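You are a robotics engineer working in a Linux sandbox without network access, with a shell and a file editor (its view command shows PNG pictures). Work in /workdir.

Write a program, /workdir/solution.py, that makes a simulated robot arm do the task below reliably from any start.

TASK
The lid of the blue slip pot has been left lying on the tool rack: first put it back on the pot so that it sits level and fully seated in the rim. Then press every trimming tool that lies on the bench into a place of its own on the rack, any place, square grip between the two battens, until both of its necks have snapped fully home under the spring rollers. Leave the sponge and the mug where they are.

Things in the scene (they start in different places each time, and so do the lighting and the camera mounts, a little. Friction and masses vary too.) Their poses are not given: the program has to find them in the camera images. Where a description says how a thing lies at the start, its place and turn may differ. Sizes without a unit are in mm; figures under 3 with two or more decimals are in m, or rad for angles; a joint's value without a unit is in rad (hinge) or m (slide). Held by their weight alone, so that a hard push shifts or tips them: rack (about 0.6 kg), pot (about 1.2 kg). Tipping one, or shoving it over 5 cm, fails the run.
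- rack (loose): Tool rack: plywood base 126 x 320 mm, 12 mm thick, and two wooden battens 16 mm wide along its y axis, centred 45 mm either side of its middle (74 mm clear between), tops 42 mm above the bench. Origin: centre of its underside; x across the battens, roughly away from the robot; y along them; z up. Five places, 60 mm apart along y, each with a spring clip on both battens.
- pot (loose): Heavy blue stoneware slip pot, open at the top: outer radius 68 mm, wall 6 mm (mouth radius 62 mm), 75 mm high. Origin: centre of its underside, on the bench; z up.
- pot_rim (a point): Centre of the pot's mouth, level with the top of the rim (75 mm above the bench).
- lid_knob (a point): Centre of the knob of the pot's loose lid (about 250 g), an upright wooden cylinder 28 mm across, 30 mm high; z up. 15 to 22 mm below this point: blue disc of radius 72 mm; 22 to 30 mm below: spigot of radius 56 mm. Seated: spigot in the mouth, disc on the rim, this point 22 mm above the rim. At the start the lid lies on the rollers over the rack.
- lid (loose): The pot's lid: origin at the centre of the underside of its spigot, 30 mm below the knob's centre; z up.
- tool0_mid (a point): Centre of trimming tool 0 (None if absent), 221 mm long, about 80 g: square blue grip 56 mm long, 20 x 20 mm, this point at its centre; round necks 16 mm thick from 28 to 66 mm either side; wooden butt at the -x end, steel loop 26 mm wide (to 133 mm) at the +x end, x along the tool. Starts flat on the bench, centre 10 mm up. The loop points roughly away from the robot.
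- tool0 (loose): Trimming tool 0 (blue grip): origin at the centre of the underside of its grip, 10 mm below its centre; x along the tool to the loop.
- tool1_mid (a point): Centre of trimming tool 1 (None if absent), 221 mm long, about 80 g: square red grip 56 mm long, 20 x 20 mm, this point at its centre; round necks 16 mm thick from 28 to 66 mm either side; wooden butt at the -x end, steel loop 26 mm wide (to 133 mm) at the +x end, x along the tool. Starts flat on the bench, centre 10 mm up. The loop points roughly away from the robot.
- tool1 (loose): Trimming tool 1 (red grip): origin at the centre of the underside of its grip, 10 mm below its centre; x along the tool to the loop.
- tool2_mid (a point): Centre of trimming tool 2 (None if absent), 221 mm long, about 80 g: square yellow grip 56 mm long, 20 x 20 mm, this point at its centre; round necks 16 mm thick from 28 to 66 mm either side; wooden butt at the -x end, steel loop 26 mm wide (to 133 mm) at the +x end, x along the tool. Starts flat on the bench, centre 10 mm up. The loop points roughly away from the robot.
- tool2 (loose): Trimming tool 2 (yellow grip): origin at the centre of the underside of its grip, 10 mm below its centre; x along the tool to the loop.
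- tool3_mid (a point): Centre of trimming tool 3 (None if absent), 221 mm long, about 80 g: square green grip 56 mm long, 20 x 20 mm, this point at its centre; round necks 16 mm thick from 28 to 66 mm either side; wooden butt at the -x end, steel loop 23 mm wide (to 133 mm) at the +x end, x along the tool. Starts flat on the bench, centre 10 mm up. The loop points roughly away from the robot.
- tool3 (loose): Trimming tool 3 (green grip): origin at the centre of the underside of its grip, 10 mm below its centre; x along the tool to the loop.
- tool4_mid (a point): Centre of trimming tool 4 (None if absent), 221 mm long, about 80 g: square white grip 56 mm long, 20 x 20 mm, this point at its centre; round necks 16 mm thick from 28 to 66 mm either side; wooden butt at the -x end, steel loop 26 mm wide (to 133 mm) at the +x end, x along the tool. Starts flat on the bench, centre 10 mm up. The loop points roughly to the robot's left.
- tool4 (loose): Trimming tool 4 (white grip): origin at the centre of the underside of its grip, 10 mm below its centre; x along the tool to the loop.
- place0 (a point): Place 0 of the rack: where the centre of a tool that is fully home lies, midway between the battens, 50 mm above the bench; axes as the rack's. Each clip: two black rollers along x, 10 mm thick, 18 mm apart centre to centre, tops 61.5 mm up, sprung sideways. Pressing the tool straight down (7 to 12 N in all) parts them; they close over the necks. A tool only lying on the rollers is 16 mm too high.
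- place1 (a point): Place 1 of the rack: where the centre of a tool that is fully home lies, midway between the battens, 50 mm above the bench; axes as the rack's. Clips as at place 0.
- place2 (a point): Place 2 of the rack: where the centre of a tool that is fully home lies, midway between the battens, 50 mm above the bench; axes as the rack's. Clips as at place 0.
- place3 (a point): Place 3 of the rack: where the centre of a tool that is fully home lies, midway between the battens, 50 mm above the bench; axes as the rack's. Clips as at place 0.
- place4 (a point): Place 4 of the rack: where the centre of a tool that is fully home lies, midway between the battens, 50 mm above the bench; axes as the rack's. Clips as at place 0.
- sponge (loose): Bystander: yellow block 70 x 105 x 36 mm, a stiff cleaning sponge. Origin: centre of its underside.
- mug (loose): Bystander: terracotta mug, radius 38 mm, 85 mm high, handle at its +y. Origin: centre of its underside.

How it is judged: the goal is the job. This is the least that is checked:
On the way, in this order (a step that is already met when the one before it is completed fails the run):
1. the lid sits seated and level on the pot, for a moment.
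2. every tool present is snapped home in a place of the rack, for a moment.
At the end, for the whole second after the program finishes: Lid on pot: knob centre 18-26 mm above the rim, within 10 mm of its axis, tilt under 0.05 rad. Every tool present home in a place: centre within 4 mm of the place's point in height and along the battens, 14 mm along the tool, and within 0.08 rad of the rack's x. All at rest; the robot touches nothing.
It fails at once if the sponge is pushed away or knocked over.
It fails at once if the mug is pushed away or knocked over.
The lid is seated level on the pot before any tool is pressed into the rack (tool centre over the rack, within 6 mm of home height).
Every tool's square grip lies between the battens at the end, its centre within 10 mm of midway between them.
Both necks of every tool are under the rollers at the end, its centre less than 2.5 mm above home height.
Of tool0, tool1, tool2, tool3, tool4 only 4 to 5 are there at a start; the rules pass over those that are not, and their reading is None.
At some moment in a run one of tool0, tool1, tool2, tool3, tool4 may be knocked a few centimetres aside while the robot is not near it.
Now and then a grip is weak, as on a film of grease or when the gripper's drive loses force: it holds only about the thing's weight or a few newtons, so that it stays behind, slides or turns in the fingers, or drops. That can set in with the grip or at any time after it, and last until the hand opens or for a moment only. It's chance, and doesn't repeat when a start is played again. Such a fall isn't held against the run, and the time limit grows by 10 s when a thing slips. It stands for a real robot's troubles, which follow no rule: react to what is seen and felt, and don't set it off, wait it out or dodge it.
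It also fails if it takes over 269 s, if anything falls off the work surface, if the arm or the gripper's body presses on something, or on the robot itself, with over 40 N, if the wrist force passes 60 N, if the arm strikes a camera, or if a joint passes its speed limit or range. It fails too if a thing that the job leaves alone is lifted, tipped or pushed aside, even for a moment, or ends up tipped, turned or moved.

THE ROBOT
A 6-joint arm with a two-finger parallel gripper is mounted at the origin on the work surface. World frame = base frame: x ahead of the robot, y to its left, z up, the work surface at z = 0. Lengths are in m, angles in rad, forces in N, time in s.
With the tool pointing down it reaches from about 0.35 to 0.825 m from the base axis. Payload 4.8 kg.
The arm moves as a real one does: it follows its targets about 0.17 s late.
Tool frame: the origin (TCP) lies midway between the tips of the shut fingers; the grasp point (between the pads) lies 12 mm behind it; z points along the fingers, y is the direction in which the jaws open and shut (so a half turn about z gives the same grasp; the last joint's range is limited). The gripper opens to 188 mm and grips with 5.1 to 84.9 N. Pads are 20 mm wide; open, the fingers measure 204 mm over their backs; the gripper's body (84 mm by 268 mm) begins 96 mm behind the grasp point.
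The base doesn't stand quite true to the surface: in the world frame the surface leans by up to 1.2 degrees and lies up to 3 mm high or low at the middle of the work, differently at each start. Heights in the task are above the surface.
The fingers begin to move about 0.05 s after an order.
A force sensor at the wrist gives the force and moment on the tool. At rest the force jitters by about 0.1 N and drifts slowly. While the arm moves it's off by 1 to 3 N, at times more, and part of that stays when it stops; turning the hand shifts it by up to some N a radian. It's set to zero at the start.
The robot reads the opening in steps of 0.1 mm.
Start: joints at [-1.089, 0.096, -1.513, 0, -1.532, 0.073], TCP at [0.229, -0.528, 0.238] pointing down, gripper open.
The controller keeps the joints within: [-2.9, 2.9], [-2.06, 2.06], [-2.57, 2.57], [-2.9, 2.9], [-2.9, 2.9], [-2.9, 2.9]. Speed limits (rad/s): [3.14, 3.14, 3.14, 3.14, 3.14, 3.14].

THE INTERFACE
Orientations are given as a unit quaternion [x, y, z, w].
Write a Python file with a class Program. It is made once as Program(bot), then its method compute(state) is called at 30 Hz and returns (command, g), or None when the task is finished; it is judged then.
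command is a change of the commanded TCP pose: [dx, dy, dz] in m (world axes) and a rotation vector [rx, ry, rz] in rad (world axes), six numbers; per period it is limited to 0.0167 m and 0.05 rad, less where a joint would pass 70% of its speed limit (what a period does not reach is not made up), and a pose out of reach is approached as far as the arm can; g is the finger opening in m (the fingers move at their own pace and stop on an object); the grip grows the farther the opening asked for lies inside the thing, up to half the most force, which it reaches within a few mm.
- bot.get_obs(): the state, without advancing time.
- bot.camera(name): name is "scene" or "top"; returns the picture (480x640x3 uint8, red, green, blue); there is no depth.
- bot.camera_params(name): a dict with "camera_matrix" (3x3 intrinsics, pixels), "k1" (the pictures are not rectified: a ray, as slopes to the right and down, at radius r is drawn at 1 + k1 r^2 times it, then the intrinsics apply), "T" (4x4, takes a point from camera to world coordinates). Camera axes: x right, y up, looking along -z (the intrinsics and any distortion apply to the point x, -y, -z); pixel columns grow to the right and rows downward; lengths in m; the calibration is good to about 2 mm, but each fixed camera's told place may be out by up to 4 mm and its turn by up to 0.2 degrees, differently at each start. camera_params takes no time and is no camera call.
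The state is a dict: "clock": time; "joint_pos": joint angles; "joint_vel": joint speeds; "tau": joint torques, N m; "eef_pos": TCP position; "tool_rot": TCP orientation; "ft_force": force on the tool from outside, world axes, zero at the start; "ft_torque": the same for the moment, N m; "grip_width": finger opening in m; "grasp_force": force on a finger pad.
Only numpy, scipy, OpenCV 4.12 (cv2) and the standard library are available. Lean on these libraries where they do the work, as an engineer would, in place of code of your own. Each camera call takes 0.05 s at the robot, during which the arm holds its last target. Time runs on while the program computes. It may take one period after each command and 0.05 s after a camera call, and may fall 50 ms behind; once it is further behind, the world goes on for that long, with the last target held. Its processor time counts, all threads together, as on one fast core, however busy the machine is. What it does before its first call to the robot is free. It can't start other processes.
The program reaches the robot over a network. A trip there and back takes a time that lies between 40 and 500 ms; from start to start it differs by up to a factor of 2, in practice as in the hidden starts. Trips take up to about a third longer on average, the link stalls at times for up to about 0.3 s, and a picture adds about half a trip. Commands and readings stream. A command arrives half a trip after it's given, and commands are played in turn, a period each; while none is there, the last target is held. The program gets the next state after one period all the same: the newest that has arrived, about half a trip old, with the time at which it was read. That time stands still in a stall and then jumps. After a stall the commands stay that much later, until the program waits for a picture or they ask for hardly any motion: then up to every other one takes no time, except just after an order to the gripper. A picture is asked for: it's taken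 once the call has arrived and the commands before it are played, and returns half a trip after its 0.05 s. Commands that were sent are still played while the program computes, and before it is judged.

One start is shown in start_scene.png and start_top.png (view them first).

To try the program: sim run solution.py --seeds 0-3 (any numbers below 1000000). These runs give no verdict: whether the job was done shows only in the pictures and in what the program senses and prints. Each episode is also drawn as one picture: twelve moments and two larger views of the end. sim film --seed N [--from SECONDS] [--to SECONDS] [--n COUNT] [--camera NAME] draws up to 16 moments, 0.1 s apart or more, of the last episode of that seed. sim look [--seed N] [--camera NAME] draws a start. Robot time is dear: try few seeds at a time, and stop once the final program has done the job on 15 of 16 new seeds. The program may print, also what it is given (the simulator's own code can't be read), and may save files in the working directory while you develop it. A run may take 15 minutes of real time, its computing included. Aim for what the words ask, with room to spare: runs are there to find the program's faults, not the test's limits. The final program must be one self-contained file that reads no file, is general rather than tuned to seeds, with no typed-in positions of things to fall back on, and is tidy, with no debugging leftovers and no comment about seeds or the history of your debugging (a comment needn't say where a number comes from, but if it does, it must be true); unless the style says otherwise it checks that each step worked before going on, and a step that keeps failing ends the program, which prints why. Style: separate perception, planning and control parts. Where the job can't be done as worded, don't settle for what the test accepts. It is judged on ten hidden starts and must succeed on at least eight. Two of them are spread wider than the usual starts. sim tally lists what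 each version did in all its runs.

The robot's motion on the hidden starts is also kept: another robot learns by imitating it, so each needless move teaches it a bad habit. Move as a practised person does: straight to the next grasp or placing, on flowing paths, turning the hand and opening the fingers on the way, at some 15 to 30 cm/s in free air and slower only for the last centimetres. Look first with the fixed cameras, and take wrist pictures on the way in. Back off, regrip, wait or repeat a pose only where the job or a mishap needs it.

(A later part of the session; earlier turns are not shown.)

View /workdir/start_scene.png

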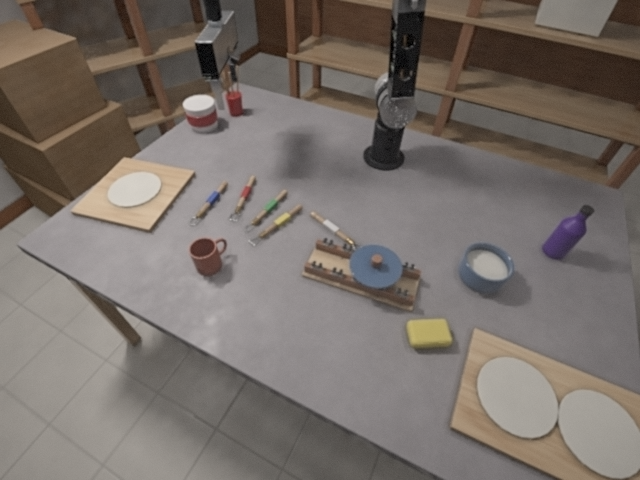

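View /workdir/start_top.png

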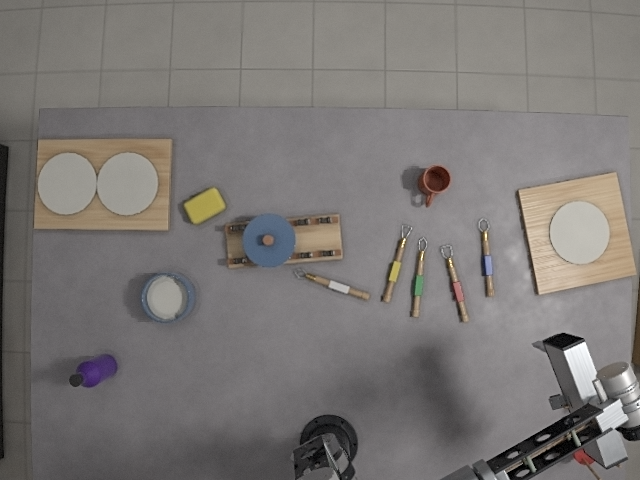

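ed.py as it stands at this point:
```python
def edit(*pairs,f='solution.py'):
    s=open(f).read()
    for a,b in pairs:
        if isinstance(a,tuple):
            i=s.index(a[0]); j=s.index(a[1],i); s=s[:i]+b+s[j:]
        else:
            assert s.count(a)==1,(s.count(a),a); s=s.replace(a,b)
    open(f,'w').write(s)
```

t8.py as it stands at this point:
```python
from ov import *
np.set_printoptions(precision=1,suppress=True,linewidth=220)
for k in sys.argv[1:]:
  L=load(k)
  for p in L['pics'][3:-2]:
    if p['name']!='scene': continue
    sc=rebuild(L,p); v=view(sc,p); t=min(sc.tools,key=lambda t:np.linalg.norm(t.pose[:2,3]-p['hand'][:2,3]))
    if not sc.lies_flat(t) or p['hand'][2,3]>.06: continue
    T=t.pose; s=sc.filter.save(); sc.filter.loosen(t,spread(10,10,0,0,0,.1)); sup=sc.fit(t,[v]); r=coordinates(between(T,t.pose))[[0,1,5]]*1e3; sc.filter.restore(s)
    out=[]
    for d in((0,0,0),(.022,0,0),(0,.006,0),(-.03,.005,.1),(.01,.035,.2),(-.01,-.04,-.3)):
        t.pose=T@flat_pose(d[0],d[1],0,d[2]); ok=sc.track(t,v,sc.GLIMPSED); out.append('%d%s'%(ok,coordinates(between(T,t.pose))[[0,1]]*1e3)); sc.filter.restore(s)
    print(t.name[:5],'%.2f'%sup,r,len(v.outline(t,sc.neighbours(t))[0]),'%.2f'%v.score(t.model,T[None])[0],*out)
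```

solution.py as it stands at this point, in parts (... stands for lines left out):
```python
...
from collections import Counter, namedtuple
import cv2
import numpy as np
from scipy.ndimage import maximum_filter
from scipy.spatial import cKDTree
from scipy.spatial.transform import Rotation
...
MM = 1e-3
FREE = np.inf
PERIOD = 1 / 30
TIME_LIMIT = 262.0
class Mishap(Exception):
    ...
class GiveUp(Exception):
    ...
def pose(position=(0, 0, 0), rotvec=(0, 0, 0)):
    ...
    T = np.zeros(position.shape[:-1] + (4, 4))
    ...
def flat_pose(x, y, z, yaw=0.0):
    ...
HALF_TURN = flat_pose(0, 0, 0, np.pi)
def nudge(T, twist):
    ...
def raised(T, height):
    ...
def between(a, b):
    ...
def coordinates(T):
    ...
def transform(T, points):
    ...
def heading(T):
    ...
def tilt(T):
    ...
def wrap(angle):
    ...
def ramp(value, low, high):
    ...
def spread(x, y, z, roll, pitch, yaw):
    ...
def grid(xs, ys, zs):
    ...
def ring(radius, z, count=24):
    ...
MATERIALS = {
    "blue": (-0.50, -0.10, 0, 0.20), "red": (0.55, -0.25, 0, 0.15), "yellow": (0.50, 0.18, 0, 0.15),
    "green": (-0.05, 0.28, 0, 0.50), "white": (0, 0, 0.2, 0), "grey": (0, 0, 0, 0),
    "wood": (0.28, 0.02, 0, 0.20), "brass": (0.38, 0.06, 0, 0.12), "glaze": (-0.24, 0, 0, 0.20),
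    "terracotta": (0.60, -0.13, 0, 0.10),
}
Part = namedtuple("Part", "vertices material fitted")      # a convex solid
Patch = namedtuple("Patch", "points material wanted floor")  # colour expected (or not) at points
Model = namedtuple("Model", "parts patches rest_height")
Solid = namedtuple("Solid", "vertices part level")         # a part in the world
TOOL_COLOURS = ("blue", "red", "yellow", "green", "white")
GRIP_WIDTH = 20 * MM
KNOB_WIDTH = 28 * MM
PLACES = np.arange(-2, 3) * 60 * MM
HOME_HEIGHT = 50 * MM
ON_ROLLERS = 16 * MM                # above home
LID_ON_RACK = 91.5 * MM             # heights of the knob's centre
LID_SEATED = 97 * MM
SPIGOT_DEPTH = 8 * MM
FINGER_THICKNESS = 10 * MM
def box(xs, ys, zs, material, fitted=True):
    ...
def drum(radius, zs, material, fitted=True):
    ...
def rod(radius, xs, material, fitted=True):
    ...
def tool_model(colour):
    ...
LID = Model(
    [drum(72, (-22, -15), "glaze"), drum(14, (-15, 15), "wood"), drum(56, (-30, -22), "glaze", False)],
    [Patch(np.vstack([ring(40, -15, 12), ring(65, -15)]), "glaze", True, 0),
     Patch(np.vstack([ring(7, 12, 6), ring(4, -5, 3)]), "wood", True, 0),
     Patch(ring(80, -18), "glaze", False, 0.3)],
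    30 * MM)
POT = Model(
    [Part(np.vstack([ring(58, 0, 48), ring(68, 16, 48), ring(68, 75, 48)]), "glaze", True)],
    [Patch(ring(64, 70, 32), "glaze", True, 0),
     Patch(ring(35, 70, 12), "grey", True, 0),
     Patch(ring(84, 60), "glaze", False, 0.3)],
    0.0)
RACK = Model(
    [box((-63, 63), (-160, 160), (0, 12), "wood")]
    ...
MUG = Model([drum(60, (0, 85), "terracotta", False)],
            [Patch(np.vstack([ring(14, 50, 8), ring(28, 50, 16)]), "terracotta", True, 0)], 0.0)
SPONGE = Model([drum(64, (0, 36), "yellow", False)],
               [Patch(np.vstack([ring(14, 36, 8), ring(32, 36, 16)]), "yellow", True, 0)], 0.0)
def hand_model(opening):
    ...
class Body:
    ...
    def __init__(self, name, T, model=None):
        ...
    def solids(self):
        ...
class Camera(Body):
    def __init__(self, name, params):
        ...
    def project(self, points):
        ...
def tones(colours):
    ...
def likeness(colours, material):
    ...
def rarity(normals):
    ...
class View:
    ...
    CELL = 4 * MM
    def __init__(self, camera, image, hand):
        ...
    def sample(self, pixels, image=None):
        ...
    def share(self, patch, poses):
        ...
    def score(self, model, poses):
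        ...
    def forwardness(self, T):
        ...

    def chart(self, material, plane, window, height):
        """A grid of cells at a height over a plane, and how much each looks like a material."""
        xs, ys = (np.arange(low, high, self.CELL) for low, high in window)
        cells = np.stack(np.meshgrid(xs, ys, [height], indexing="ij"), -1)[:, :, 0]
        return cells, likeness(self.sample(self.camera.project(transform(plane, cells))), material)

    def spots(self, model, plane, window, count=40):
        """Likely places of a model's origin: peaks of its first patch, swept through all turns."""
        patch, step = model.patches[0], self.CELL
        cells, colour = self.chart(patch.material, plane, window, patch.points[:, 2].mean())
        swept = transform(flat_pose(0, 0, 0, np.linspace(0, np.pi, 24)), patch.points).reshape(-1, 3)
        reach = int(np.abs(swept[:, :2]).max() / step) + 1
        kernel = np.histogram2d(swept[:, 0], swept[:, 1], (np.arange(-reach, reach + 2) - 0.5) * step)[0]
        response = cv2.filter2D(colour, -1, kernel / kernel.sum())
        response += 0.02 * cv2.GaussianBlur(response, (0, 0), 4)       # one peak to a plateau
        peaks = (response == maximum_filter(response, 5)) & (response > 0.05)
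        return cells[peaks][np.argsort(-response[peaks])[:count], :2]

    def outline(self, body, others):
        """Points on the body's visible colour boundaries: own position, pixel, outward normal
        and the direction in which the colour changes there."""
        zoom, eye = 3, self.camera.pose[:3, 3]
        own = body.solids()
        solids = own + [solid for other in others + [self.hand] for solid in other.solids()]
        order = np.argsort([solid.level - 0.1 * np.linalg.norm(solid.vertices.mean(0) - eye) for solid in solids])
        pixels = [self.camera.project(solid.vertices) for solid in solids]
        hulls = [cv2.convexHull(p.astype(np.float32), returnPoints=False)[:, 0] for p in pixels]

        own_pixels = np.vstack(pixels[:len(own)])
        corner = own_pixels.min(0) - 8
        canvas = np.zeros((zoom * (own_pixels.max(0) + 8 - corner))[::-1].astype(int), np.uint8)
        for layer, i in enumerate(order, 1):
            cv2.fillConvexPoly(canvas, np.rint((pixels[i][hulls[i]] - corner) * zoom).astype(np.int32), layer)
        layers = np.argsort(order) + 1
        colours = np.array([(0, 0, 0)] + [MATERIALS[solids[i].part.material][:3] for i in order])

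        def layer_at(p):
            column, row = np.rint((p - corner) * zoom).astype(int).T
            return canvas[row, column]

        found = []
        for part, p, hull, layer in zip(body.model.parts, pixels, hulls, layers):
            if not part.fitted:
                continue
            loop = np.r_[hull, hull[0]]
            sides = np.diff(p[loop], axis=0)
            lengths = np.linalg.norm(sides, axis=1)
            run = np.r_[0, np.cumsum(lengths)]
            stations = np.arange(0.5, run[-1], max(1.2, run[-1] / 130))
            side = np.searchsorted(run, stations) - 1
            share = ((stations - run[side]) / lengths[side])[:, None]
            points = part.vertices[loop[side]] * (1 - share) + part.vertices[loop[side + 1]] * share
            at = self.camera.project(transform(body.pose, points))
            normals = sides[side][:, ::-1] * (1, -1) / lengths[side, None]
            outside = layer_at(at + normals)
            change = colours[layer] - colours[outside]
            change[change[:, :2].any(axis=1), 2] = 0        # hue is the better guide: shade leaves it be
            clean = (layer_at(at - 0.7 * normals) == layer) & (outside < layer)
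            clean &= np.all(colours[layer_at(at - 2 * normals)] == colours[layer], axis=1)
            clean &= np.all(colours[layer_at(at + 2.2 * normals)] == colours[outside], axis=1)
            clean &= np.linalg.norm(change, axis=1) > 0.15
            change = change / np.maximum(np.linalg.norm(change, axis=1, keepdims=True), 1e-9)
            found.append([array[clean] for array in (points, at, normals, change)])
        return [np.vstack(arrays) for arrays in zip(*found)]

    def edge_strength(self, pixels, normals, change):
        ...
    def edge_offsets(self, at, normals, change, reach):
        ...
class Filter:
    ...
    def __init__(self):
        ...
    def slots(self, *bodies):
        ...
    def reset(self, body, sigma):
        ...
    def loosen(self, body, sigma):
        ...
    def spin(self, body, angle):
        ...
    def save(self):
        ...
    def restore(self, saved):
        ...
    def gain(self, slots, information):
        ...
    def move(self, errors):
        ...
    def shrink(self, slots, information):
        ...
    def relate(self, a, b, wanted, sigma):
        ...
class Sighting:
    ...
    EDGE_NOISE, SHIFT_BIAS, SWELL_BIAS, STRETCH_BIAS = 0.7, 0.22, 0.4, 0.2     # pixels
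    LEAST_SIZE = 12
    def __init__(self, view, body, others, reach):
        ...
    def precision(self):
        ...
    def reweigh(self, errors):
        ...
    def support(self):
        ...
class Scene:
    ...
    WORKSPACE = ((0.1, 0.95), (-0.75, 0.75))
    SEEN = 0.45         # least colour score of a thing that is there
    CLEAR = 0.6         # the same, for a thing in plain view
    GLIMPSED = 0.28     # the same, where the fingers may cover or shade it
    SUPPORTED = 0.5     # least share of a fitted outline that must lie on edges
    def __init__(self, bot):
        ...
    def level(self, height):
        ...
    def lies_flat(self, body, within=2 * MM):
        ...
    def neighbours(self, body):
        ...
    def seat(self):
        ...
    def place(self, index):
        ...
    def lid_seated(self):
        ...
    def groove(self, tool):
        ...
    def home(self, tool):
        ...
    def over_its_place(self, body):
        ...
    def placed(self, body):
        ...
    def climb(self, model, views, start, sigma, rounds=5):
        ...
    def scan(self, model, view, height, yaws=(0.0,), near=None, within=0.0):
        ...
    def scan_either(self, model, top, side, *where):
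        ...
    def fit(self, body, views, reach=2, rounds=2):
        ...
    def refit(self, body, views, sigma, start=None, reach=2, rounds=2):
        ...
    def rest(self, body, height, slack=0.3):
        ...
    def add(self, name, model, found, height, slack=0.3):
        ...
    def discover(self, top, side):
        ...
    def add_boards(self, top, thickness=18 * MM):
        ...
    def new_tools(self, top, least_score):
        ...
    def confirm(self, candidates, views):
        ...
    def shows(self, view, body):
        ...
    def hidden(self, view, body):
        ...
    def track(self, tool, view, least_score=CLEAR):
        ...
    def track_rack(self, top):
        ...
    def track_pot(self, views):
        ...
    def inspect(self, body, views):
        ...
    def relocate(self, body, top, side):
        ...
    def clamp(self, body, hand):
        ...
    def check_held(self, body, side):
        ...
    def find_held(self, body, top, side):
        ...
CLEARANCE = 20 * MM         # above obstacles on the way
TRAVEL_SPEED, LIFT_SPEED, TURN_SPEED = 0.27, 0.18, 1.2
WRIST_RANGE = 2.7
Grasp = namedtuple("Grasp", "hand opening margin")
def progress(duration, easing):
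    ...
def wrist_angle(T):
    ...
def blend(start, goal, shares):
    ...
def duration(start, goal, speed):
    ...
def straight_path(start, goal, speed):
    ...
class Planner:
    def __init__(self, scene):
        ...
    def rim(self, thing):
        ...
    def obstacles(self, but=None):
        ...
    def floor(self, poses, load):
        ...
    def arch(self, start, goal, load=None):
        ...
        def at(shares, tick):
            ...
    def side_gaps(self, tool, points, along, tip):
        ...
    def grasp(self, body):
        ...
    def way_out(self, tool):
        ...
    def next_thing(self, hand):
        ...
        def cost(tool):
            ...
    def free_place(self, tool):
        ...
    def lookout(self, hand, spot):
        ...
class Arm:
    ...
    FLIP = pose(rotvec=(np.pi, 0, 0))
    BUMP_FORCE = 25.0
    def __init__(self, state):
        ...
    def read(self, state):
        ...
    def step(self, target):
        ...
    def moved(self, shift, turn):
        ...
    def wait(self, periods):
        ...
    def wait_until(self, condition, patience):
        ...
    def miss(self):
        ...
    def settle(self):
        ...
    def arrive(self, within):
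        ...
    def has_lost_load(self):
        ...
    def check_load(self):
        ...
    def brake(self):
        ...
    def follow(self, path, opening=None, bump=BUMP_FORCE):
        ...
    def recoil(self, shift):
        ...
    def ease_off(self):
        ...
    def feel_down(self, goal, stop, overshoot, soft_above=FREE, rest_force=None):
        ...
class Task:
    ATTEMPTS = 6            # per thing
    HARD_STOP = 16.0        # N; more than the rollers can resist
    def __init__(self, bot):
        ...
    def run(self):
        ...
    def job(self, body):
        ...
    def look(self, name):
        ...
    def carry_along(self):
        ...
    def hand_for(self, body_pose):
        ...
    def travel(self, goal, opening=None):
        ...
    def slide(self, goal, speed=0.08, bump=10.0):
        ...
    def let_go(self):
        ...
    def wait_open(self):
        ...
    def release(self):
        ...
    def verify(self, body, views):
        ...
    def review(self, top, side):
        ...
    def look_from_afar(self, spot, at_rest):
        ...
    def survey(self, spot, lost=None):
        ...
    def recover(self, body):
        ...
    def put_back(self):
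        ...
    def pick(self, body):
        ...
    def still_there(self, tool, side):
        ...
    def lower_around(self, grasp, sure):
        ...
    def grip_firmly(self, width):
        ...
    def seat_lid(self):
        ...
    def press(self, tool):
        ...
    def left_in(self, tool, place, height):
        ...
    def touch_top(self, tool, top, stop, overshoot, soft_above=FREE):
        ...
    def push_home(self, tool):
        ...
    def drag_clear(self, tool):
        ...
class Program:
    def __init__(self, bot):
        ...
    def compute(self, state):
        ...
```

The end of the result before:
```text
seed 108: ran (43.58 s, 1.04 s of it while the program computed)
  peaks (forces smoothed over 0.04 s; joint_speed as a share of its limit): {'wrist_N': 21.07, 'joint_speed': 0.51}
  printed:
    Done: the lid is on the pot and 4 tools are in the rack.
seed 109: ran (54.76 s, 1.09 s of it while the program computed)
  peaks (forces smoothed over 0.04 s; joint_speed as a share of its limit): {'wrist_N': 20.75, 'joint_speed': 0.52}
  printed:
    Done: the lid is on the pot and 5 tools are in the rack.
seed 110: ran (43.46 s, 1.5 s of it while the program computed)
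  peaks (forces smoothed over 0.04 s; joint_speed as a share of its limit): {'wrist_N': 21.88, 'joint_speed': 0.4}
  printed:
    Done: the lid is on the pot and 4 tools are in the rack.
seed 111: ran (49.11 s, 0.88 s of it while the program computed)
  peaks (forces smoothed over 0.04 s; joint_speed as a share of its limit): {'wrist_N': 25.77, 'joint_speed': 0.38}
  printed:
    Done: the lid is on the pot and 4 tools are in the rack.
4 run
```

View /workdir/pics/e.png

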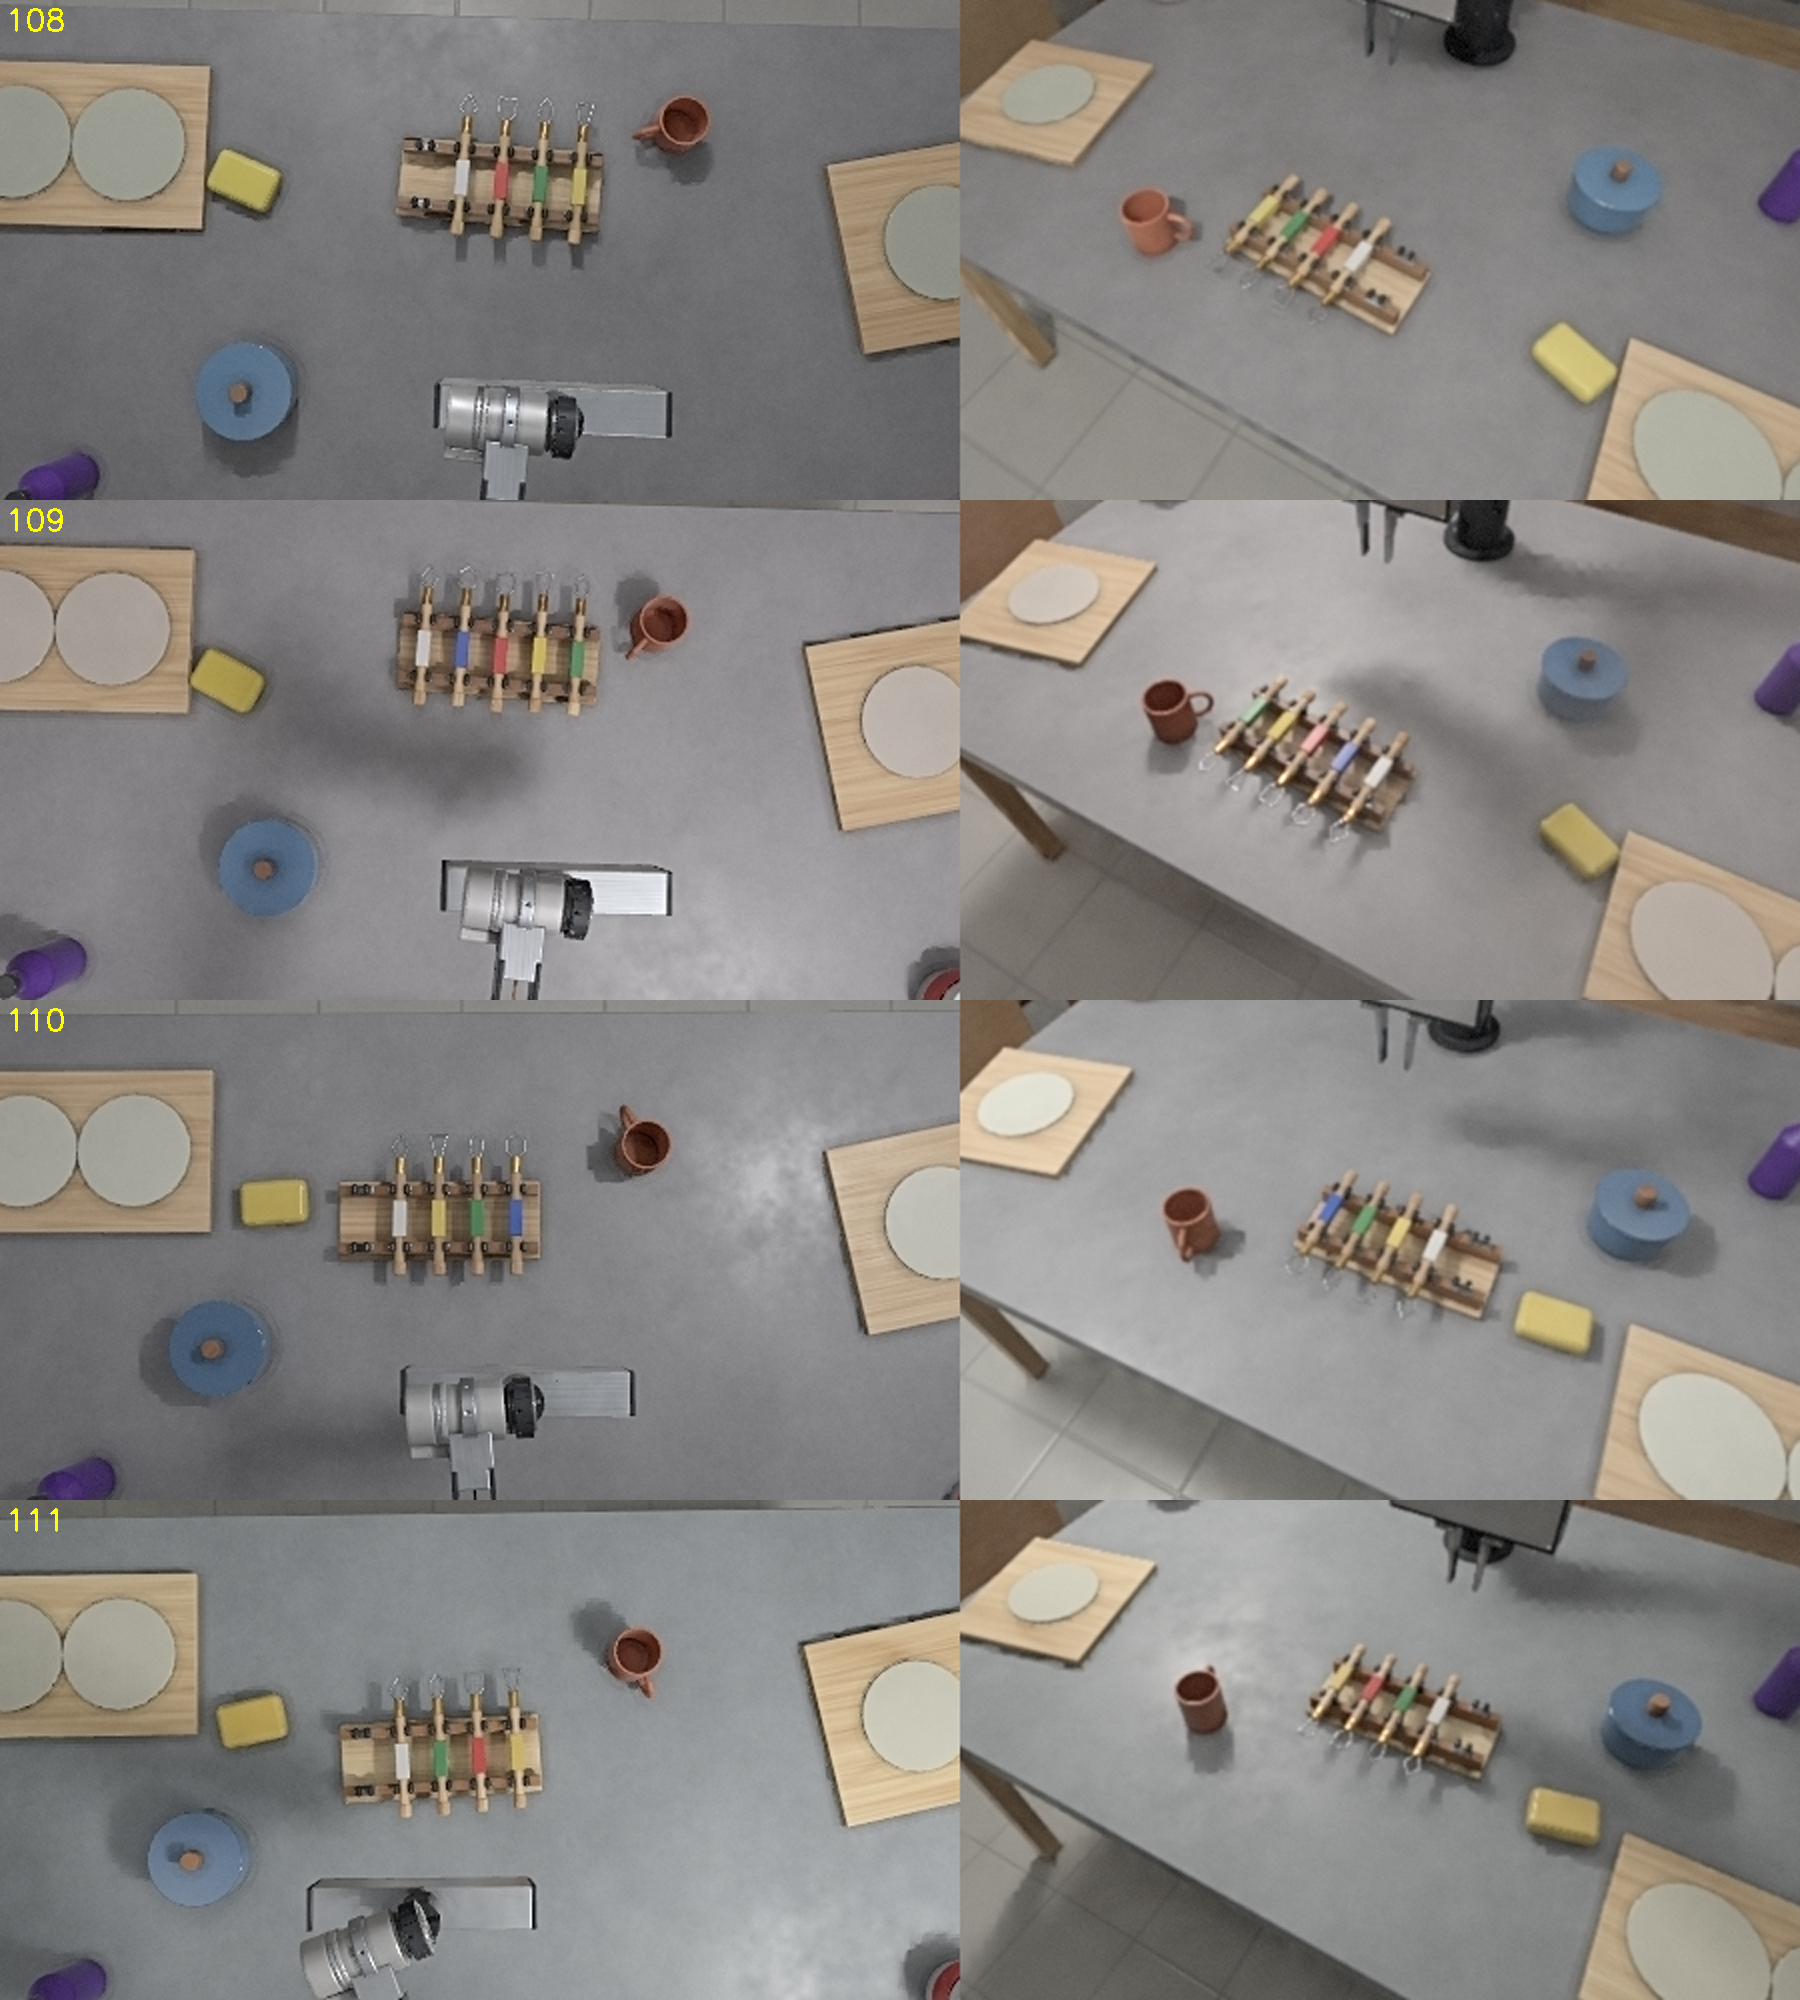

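```bash
cd /workdir && sim film --seed 111 --from 34 --to 49 --n 16 --camera scene
```

```text
picture: /workdir/pics/part_1_111.png
```

View /workdir/pics/part_1_111.png

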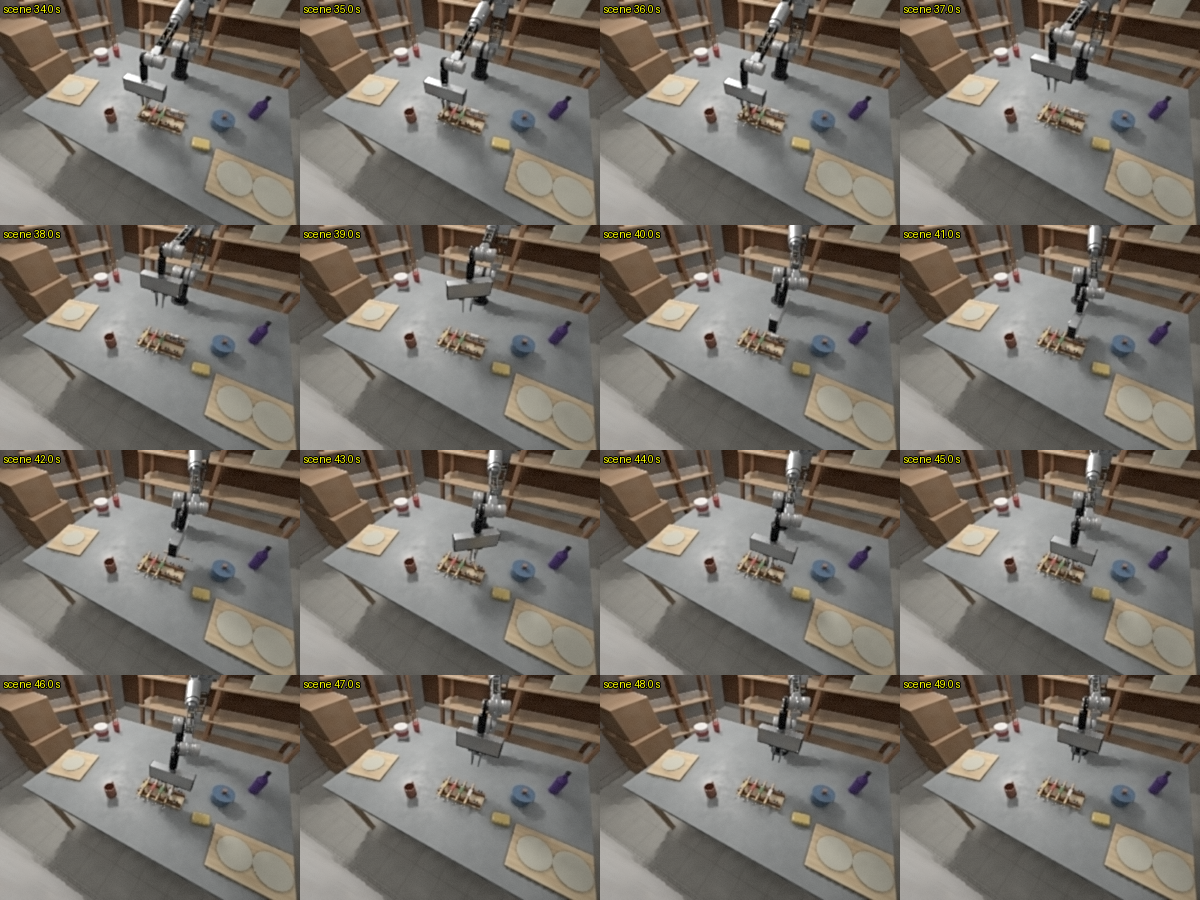

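```bash
cd /workdir && sim look --seed 111 --camera top; cat grab.py; cat t3.py | head -30
```

```text
picture: /workdir/pics/look_2.png
import numpy as np, pickle, time, os
class Program:
    def __init__(s,bot):
        s.bot=bot
        o=bot.get_obs()
        d={'obs':o}
        for c in('top','scene'):
            d[c]=[bot.camera(c) for _ in range(2)]; d[c+'_p']=bot.camera_params(c)
            pass
        pass
        n=len(os.listdir('data'))
        pickle.dump(d,open(f'data/g{time.time_ns()}.pkl','wb'))
    def compute(s,st): return None
from ld import *
import solution as S
from solution import *
np.set_printoptions(precision=2,suppress=True,linewidth=220)
class B:
    def __init__(s,d): s.d=d
    def camera_params(s,n): return s.d[n+'_p']
def start(d):
    sc=Scene(B(d)); v=[View(sc.cameras[c],d[c][0],Body('h',pose((.23,-.53,.24)),hand_model(.18))) for c in('top','scene')]; sc.discover(*v); return sc,v
if __name__=='__main__':
  acc={}; m=[]
  X,Y=np.meshgrid(np.arange(-120,150,.25),np.arange(-25,25,.25)); P=np.stack([X,Y,0*X],-1)*MM
  for d in D:
    sc,v=start(d)
    for t in sc.tools:
        acc.setdefault(t.name,[]).append(v[0].sample(v[0].camera.project(transform(t.pose,P)))[...,:3])
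        m.append([w.score(t.model,np.array([t.pose,t.pose@flat_pose(0,0,0,np.pi)])) for w in v])
  m=np.array(m); print(np.sort(m[:,0,1]/m[:,0,0])[::4],np.sort(m[:,1,0])[::4])
  im=np.vstack([np.mean(a,0) for a in acc.values()]); im=np.clip(im*130,0,255).astype(np.uint8)
  for x in(-88,-66,-28,28,66,90,133): im[::4,(x+120)*4]=(255,0,255)
  sv('d',im)
  A=np.log(np.concatenate([np.array(a) for a in acc.values()])[:,92:108].mean(1)+.1); u=A[...,0]-A[...,2]; w=A[...,1]-(A[...,0]+A[...,2])/2
  for x in list(range(-104,-60,6))+list(range(54,110,6)): k=(x+120)*4; print(x,'u %.2f %.2f v %.3f %.3f l %.2f %.2f'%(u[:,k].mean(),u[:,k].std(),w[:,k].mean(),w[:,k].std(),A[:,k,1].mean(),A[:,k,1].std()))
```

View /workdir/pics/look_2.png

```bash
cd /workdir && sim run grab.py --seeds 111 | head -3; cat ld.py; cat > t14.py <<'EOF'
from t3 import *
import glob,pickle,ov
items=[(('d%d'%i),B(d),{c:d[c][0] for c in('top','scene')}) for i,d in enumerate(D)]
for f in sorted(glob.glob('logs/[0-9]*.pkl')):
    L=pickle.load(open(f,'rb')); items.append((f[5:10],B({c+'_p':L['params'][c] for c in('top','scene')}),{p['name']:p['im'] for p in L['pics'][:2]}))
for k,b,im in items:
    sc=Scene(b); v=[View(sc.cameras[c],im[c],Body('h',pose((.23,-.53,.24)),hand_model(.18))) for c in('top','scene')]
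    out=[]; scan=sc.scan; fit=sc.fit
    def s(model,*a,**kw):
        r=scan(model,*a,**kw)
        if len(model.parts)==6: out.append('%s %.2f'%(model.parts[0].material[0],r[1]))
        return r
    def f(body,*a,**kw):
        r=fit(body,*a,**kw)
        if 'tool' in body.name: out.append('%s:%.2f'%(body.name[0].upper(),r))
        return r
    sc.scan,sc.fit=s,f; sc.discover(*v); print(k,len(sc.tools),*out)
EOF
python3 t14.py
```

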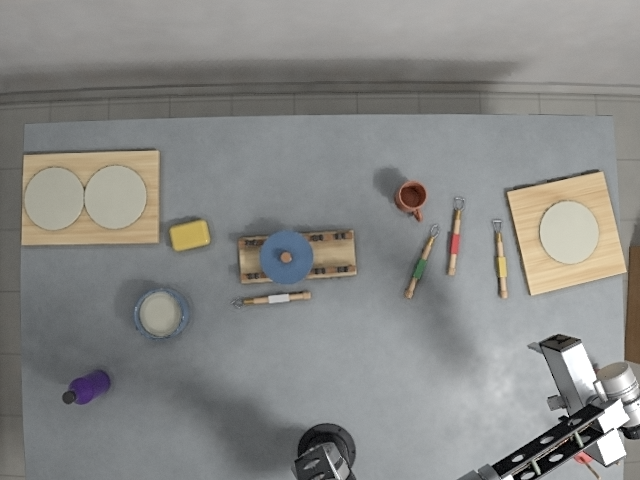

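```text
seed 111: ran (1.97 s)
  peaks (forces smoothed over 0.04 s; joint_speed as a share of its limit): {'wrist_N': 0.04, 'joint_speed': 0.0}
1 run
import pickle,glob,numpy as np,cv2
D=[pickle.load(open(f,'rb')) for f in sorted(glob.glob('data/g*.pkl'))]
def sv(p,im): cv2.imwrite('pics/'+p+'.png',im[...,::-1])
def proj(p,P):
    T=p['T'];K=p['camera_matrix']
    c=(P-T[:3,3])@T[:3,:3]
    x=c[...,0]/-c[...,2];y=-c[...,1]/-c[...,2]
    f=1+p['k1']*(x*x+y*y)
    return np.stack([K[0,0]*x*f+K[0,2],K[1,1]*y*f+K[1,2]],-1)
def ortho(im,p,z,x0,x1,y0,y1,res):
    X,Y=np.meshgrid(np.arange(x1,x0,-res),np.arange(y1,y0,-res),indexing='ij')
    uv=proj(p,np.stack([X,Y,np.full_like(X,z)],-1)).astype(np.float32)
    return cv2.remap(im,uv[...,0],uv[...,1],cv2.INTER_CUBIC)
d0 4 b 0.96 r 0.05 y 1.00 g 0.98 w 1.00 B:0.93 Y:0.92 G:0.93 W:0.92
d1 4 b 1.00 r 1.00 y 0.56 g 1.00 w 1.00 B:0.93 R:0.95 Y:0.16 G:0.91 W:0.93
d2 4 b 1.00 r 1.00 y 1.00 g 1.00 w 0.44 B:0.95 R:0.94 Y:0.94 G:0.92
d3 4 b 1.00 r 0.99 y 1.00 g 1.00 w 0.58 B:0.92 R:0.88 Y:0.84 G:0.95 W:0.23
d4 4 b 1.00 r 1.00 y 1.00 g 1.00 w 0.22 B:0.90 R:0.93 Y:0.94 G:0.92
d5 5 b 1.00 r 1.00 y 0.99 g 1.00 w 1.00 B:0.91 R:0.95 Y:0.92 G:0.96 W:0.94
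d6 5 b 0.98 r 1.00 y 1.00 g 1.00 w 1.00 B:0.83 R:0.92 Y:0.93 G:0.91 W:0.89
d7 4 b 0.99 r 1.00 y 0.99 g 1.00 w 0.40 B:0.93 R:0.95 Y:0.92 G:0.92
d8 4 b 1.00 r 1.00 y 0.99 g 1.00 w 0.57 B:0.89 R:0.96 Y:0.91 G:0.94 W:0.22
d9 5 b 1.00 r 1.00 y 1.00 g 1.00 w 1.00 B:0.85 R:0.84 Y:0.84 G:0.89 W:0.92
d10 4 b 1.00 r 1.00 y 0.32 g 1.00 w 1.00 B:0.95 R:0.98 G:0.93 W:0.91
d11 4 b 0.95 r 0.98 y 1.00 g 0.00 w 1.00 B:0.84 R:0.91 Y:0.81 W:0.89
d12 3 b 0.46 r 1.00 y 0.99 g 0.98 w 0.76 B:0.00 R:0.93 Y:0.86 G:0.94 W:0.36
06117 4 b 0.96 r 0.05 y 1.00 g 0.98 w 1.00 B:0.93 Y:0.90 G:0.94 W:0.93
20728 4 b 0.00 r 1.00 y 0.92 g 0.92 w 0.99 R:0.97 Y:0.89 G:0.86 W:0.89
21021 4 b 0.99 r 1.00 y 1.00 g 0.99 w 0.63 B:0.84 R:0.82 Y:0.86 G:0.93 W:0.33
21594 4 b 0.95 r 0.04 y 0.96 g 0.96 w 1.00 B:0.82 Y:0.88 G:0.89 W:0.91
27035 5 b 1.00 r 1.00 y 1.00 g 1.00 w 1.00 B:0.87 R:0.89 Y:0.90 G:0.84 W:0.92
45333 4 b 1.00 r 1.00 y 1.00 g 1.00 w 0.22 B:0.88 R:0.94 Y:0.93 G:0.92
51515 4 b 0.95 r 0.98 y 1.00 g 0.00 w 0.99 B:0.90 R:0.94 Y:0.91 W:0.90
53349 4 b 1.00 r 1.00 y 0.24 g 0.99 w 1.00 B:0.94 R:0.93 G:0.93 W:0.88
56614 4 b 0.98 r 1.00 y 1.00 g 1.00 w 0.77 B:0.88 R:0.94 Y:0.92 G:0.86 W:0.21
68528 4 b 0.30 r 1.00 y 0.98 g 0.98 w 0.99 R:0.98 Y:0.90 G:0.95 W:0.93
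90947 5 b 1.00 r 1.00 y 0.99 g 1.00 w 1.00 B:0.93 R:0.95 Y:0.97 G:0.93 W:0.94
91954 4 b 1.00 r 1.00 y 0.56 g 1.00 w 1.00 B:0.93 R:0.96 Y:0.18 G:0.92 W:0.92
96302 4 b 1.00 r 1.00 y 1.00 g 1.00 w 0.44 B:0.93 R:0.96 Y:0.97 G:0.94
```

```bash
cd /workdir && cat > t15.py <<'EOF'
from t3 import *
d=D[12]; sc,v=start(d); top=v[0]; m=tool_model('white')
yaws=np.radians(np.arange(-85,90,5)+90)
T,s=sc.scan(m,top,.01,yaws); print(coordinates(T),s,top.camera.project(T[None,:3,3]))
sp=top.spots(m,sc.level(.01),sc.WORKSPACE,400); px=top.camera.project(transform(sc.level(.01),np.c_[sp,0*sp[:,0]]))
i=np.argsort(np.linalg.norm(px-(278,298),axis=1))[:3]; print(len(sp),i,px[i])
near=sc.level(.01)@pose(np.r_[sp[i[0]],0]); T,s=sc.scan(m,top,.01,yaws,near,.05); print(coordinates(T),s,[top.share(p,T[None]) for p in m.patches])
im=d['top'][0].copy()
for u in px[:40]: cv2.circle(im,tuple(np.rint(u).astype(int)),2,(255,0,0),-1)
sv('d',cv2.resize(im,None,fx=2,fy=2))
for j,d in enumerate(D):
    sc,v=start(d); w=[t for t in sc.tools if 'white' in t.name]
    if w:
        sp=v[0].spots(m,sc.level(.01),sc.WORKSPACE,400); print(j,len(sp),np.flatnonzero(np.linalg.norm(sp-w[0].pose[:2,3],axis=1)<.02))
EOF
python3 t15.py
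```

View /workdir/pics/d.png

```text
[ 0.43  0.12  0.01 -0.    0.01  1.67] 1.0 [[277.76 297.8 ]]
400 [ 38 215 113] [[277.29 299.57]
 [273.23 315.57]
 [262.62 285.34]]
[ 0.43  0.12  0.01 -0.    0.01  1.66] 1.0 [array([1.], dtype=float32), array([1.], dtype=float32), array([1.], dtype=float32), array([0.], dtype=float32), array([0.], dtype=float32)]
0 400 [23]
1 400 [26]
5 400 [21]
6 400 [22]
9 400 [30]
10 400 [23]
11 400 [24]
```

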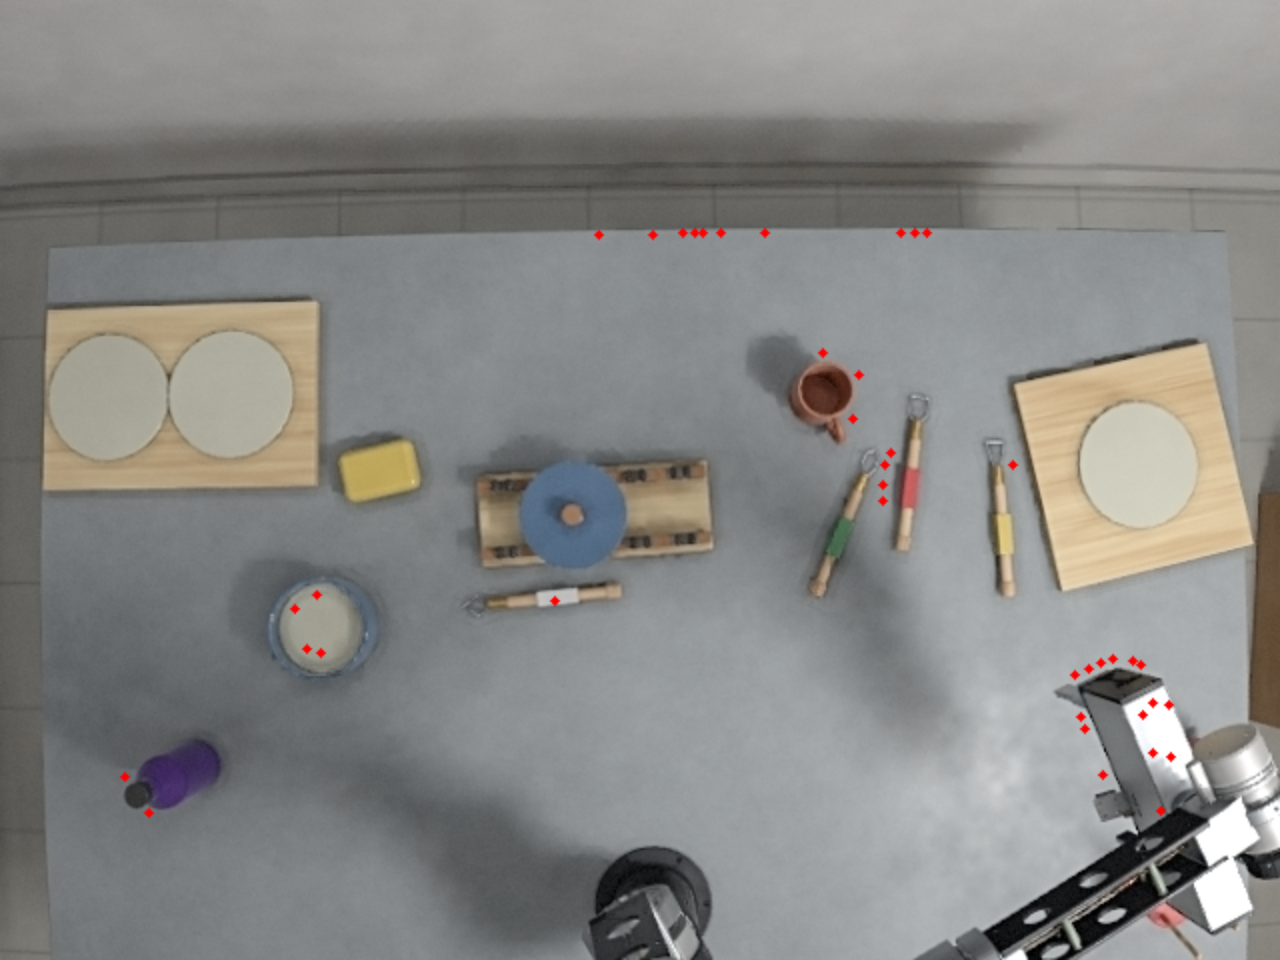

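```bash
cd /workdir && cp solution.py prev.py && cat > e11.py <<'EOF'
from ed import edit
edit(
(("    def spots(self","    def outline("),
'''    def sweep(self, patch, plane, window):
        """Cells over a plane, and the share of a patch that has its colour there, over all turns."""
        cells, colour = self.chart(patch.material, plane, window, patch.points[:, 2].mean())
        swept = transform(flat_pose(0, 0, 0, np.linspace(0, 2 * np.pi, 48)), patch.points).reshape(-1, 3)
        reach = int(np.abs(swept[:, :2]).max() / self.CELL) + 1
        kernel = np.histogram2d(swept[:, 0], swept[:, 1], (np.arange(-reach, reach + 2) - 0.5) * self.CELL)[0]
        return cells, cv2.filter2D(colour, -1, kernel / kernel.sum())

    def spots(self, model, plane, window, count=60):
        """Likely places of a model's origin: peaks of its first patch, where its second shows too."""
        cells, response = self.sweep(model.patches[0], plane, window)
        response += 0.02 * cv2.GaussianBlur(response, (0, 0), 4)       # one peak to a plateau
        peaks = (response == maximum_filter(response, 5)) & (response > 0.05)
        for second in model.patches[1:2]:
            response *= 0.3 + ramp(self.sweep(second, plane, window)[1], 0, 0.06)
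        return cells[peaks][np.argsort(-response[peaks])[:count], :2]

'''))
EOF
python3 e11.py; python3 t15.py | tail -9; python3 t14.py; time python3 t8.py 27035 68528 21594 | cut -c1-200
```

```text
[ 0.43  0.12  0.01 -0.    0.01  1.66] 1.0 [array([1.], dtype=float32), array([1.], dtype=float32), array([1.], dtype=float32), array([0.], dtype=float32), array([0.], dtype=float32)]
0 400 [1]
1 400 [0]
5 400 [1]
6 400 [0]
9 400 [6]
10 400 [0]
11 400 [11]
12 400 [16]
d0 4 b 0.96 r 0.02 y 1.00 g 0.98 w 1.00 B:0.93 Y:0.92 G:0.93 W:0.92
d1 4 b 1.00 r 1.00 y 0.56 g 1.00 w 1.00 B:0.93 R:0.95 Y:0.16 G:0.91 W:0.93
d2 4 b 1.00 r 1.00 y 1.00 g 1.00 w 0.49 B:0.94 R:0.96 Y:0.95 G:0.92 W:0.17
d3 4 b 1.00 r 0.99 y 1.00 g 1.00 w 0.58 B:0.92 R:0.89 Y:0.84 G:0.94 W:0.22
d4 4 b 1.00 r 1.00 y 1.00 g 1.00 w 0.48 B:0.91 R:0.93 Y:0.94 G:0.91 W:0.24
d5 5 b 1.00 r 1.00 y 0.99 g 1.00 w 1.00 B:0.91 R:0.95 Y:0.92 G:0.96 W:0.94
d6 5 b 0.98 r 1.00 y 1.00 g 1.00 w 1.00 B:0.83 R:0.92 Y:0.93 G:0.91 W:0.89
d7 4 b 0.99 r 1.00 y 0.99 g 1.00 w 0.59 B:0.92 R:0.94 Y:0.84 G:0.93 W:0.40
d8 4 b 1.00 r 1.00 y 0.99 g 1.00 w 0.51 B:0.91 R:0.93 Y:0.88 G:0.93 W:0.11
d9 5 b 1.00 r 1.00 y 1.00 g 1.00 w 1.00 B:0.85 R:0.84 Y:0.84 G:0.89 W:0.92
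d10 4 b 1.00 r 1.00 y 0.32 g 1.00 w 1.00 B:0.95 R:0.98 G:0.93 W:0.91
d11 4 b 0.95 r 0.98 y 1.00 g 0.00 w 1.00 B:0.85 R:0.91 Y:0.83 W:0.91
d12 4 b 0.46 r 1.00 y 0.99 g 0.98 w 1.00 B:0.00 R:0.92 Y:0.89 G:0.91 W:0.96
06117 4 b 0.96 r 0.02 y 1.00 g 0.98 w 1.00 B:0.93 Y:0.90 G:0.94 W:0.93
20728 4 b 0.00 r 1.00 y 0.92 g 0.92 w 0.99 R:0.97 Y:0.89 G:0.86 W:0.89
21021 4 b 0.99 r 1.00 y 1.00 g 0.99 w 0.67 B:0.83 R:0.85 Y:0.86 G:0.90 W:0.38
21594 4 b 0.95 r 0.04 y 0.96 g 0.96 w 1.00 B:0.82 Y:0.88 G:0.89 W:0.91
27035 5 b 1.00 r 1.00 y 1.00 g 1.00 w 1.00 B:0.86 R:0.91 Y:0.89 G:0.84 W:0.90
45333 4 b 1.00 r 1.00 y 1.00 g 1.00 w 0.48 B:0.91 R:0.93 Y:0.91 G:0.92 W:0.30
51515 4 b 0.95 r 0.98 y 1.00 g 0.00 w 0.99 B:0.90 R:0.93 Y:0.92 W:0.93
53349 4 b 1.00 r 1.00 y 0.24 g 0.99 w 1.00 B:0.94 R:0.93 G:0.92 W:0.86
56614 5 b 0.98 r 1.00 y 1.00 g 1.00 w 1.00 B:0.86 R:0.89 Y:0.88 G:0.87 W:0.94
68528 4 b 0.30 r 1.00 y 0.98 g 0.98 w 0.99 R:0.98 Y:0.90 G:0.95 W:0.93
90947 5 b 1.00 r 1.00 y 0.99 g 1.00 w 1.00 B:0.93 R:0.95 Y:0.97 G:0.93 W:0.94
91954 4 b 1.00 r 1.00 y 0.56 g 1.00 w 1.00 B:0.93 R:0.96 Y:0.18 G:0.92 W:0.92
96302 4 b 1.00 r 1.00 y 1.00 g 1.00 w 0.49 B:0.95 R:0.95 Y:0.99 G:0.94 W:0.15
white 0.63 [ 0.6 -2.  13.7] 49 0.32 1[0. 0.] 0[22.  0.] 0[0. 6.] 0[-30.   5.] 0[10. 35.] 0[-10. -40.]
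yello 0.72 [1.2 1.  5.5] 59 0.54 1[-0.  0.] 1[1.  1.3] 1[0.8 1.7] 1[1.8 1.3] 1[2.  1.5] 1[1.  1.3]
yello 0.63 [ -1.6   1.6 -12.7] 60 0.52 1[0. 0.] 1[-3.6  1.5] 1[-2.8  1.4] 1[-2.9  1.4] 1[-2.4  1.6] 1[-2.5  1.5]
white 0.64 [ 0.3 -1.8 20.4] 60 0.35 1[0. 0.] 1[22.  0.] 0[-0.  6.] 0[-30.   5.] 0[10. 35.] 0[-10. -40.]
blue  0.79 [  1.2   1.4 -18.8] 54 0.36 1[0. 0.] 1[1.7 1.5] 1[1.2 1.4] 1[1.3 1.4] 1[1.2 1.4] 1[1.3 1.5]
red t 0.80 [-1.2 -0.3  3.5] 64 0.51 1[0. 0.] 1[-1.6 -0.1] 1[-1.4 -0.3] 1[-1.1 -0. ] 1[-0.9 -0.1] 1[-0.9 -0.3]
green 0.58 [ 0.6 -0.4 -1.9] 66 0.55 1[0. 0.] 1[ 1.6 -0.2] 1[-2.7 -0.3] 1[ 1.3 -0.2] 1[ 1.5 -0.4] 1[ 0.  -0.2]
white 0.66 [ 0.3 -0.7 37. ] 61 0.39 1[-0.  0.] 1[ 2.2 11.7] 1[ 2.6 12.9] 1[ 2.1 11.7] 1[ 2.7 13.3] 1[ 1.2 11.7]
red t 0.91 [ 1.4 -0.1 15.2] 52 0.58 1[ 0. -0.] 1[ 0.5 -0.5] 1[ 0.5 -0.5] 1[ 0.4 -0.4] 1[ 0.5 -0.4] 1[ 0.4 -0.4]
green 0.84 [  1.5   0.4 -11. ] 63 0.48 1[0. 0.] 1[2.1 0.7] 1[1.9 0.5] 1[2.1 0.6] 1[2.  0.7] 1[2.1 0.7]
yello 0.94 [-1.8 -0.4 -1.6] 65 0.73 1[ 0. -0.] 1[-1.9 -0.2] 1[-1.9 -0.2] 1[-1.6 -0.2] 1[-1.9 -0.2] 1[-1.9 -0.1]
white 0.90 [-1.7 -0.   0.7] 57 0.40 1[ 0. -0.] 1[ 0.9 -0.1] 1[-2.   0.1] 1[-1.5 -0.3] 1[-2.  -0.2] 0[-10. -40.]
green 0.00 [ 0. -0. -0.] 6 0.12 0[ 0. -0.] 0[22. -0.] 0[0. 6.] 0[-30.   5.] 0[10. 35.] 0[-10. -40.]
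yello 0.80 [-1.8 -0.6  4.5] 82 0.71 1[0. 0.] 1[-1.9 -0.5] 1[-1.6 -0.6] 1[-1.7 -0.5] 1[-1.7 -0.6] 1[-1.9 -0.6]
blue  0.70 [0.9 0.1 0.7] 74 0.58 1[-0.  0.] 1[1.  0.1] 1[0.9 0.1] 1[0.9 0.2] 1[1.2 0.2] 1[1.2 0.3]

real	0m4.806s
user	0m5.262s
sys	0m0.232s
```

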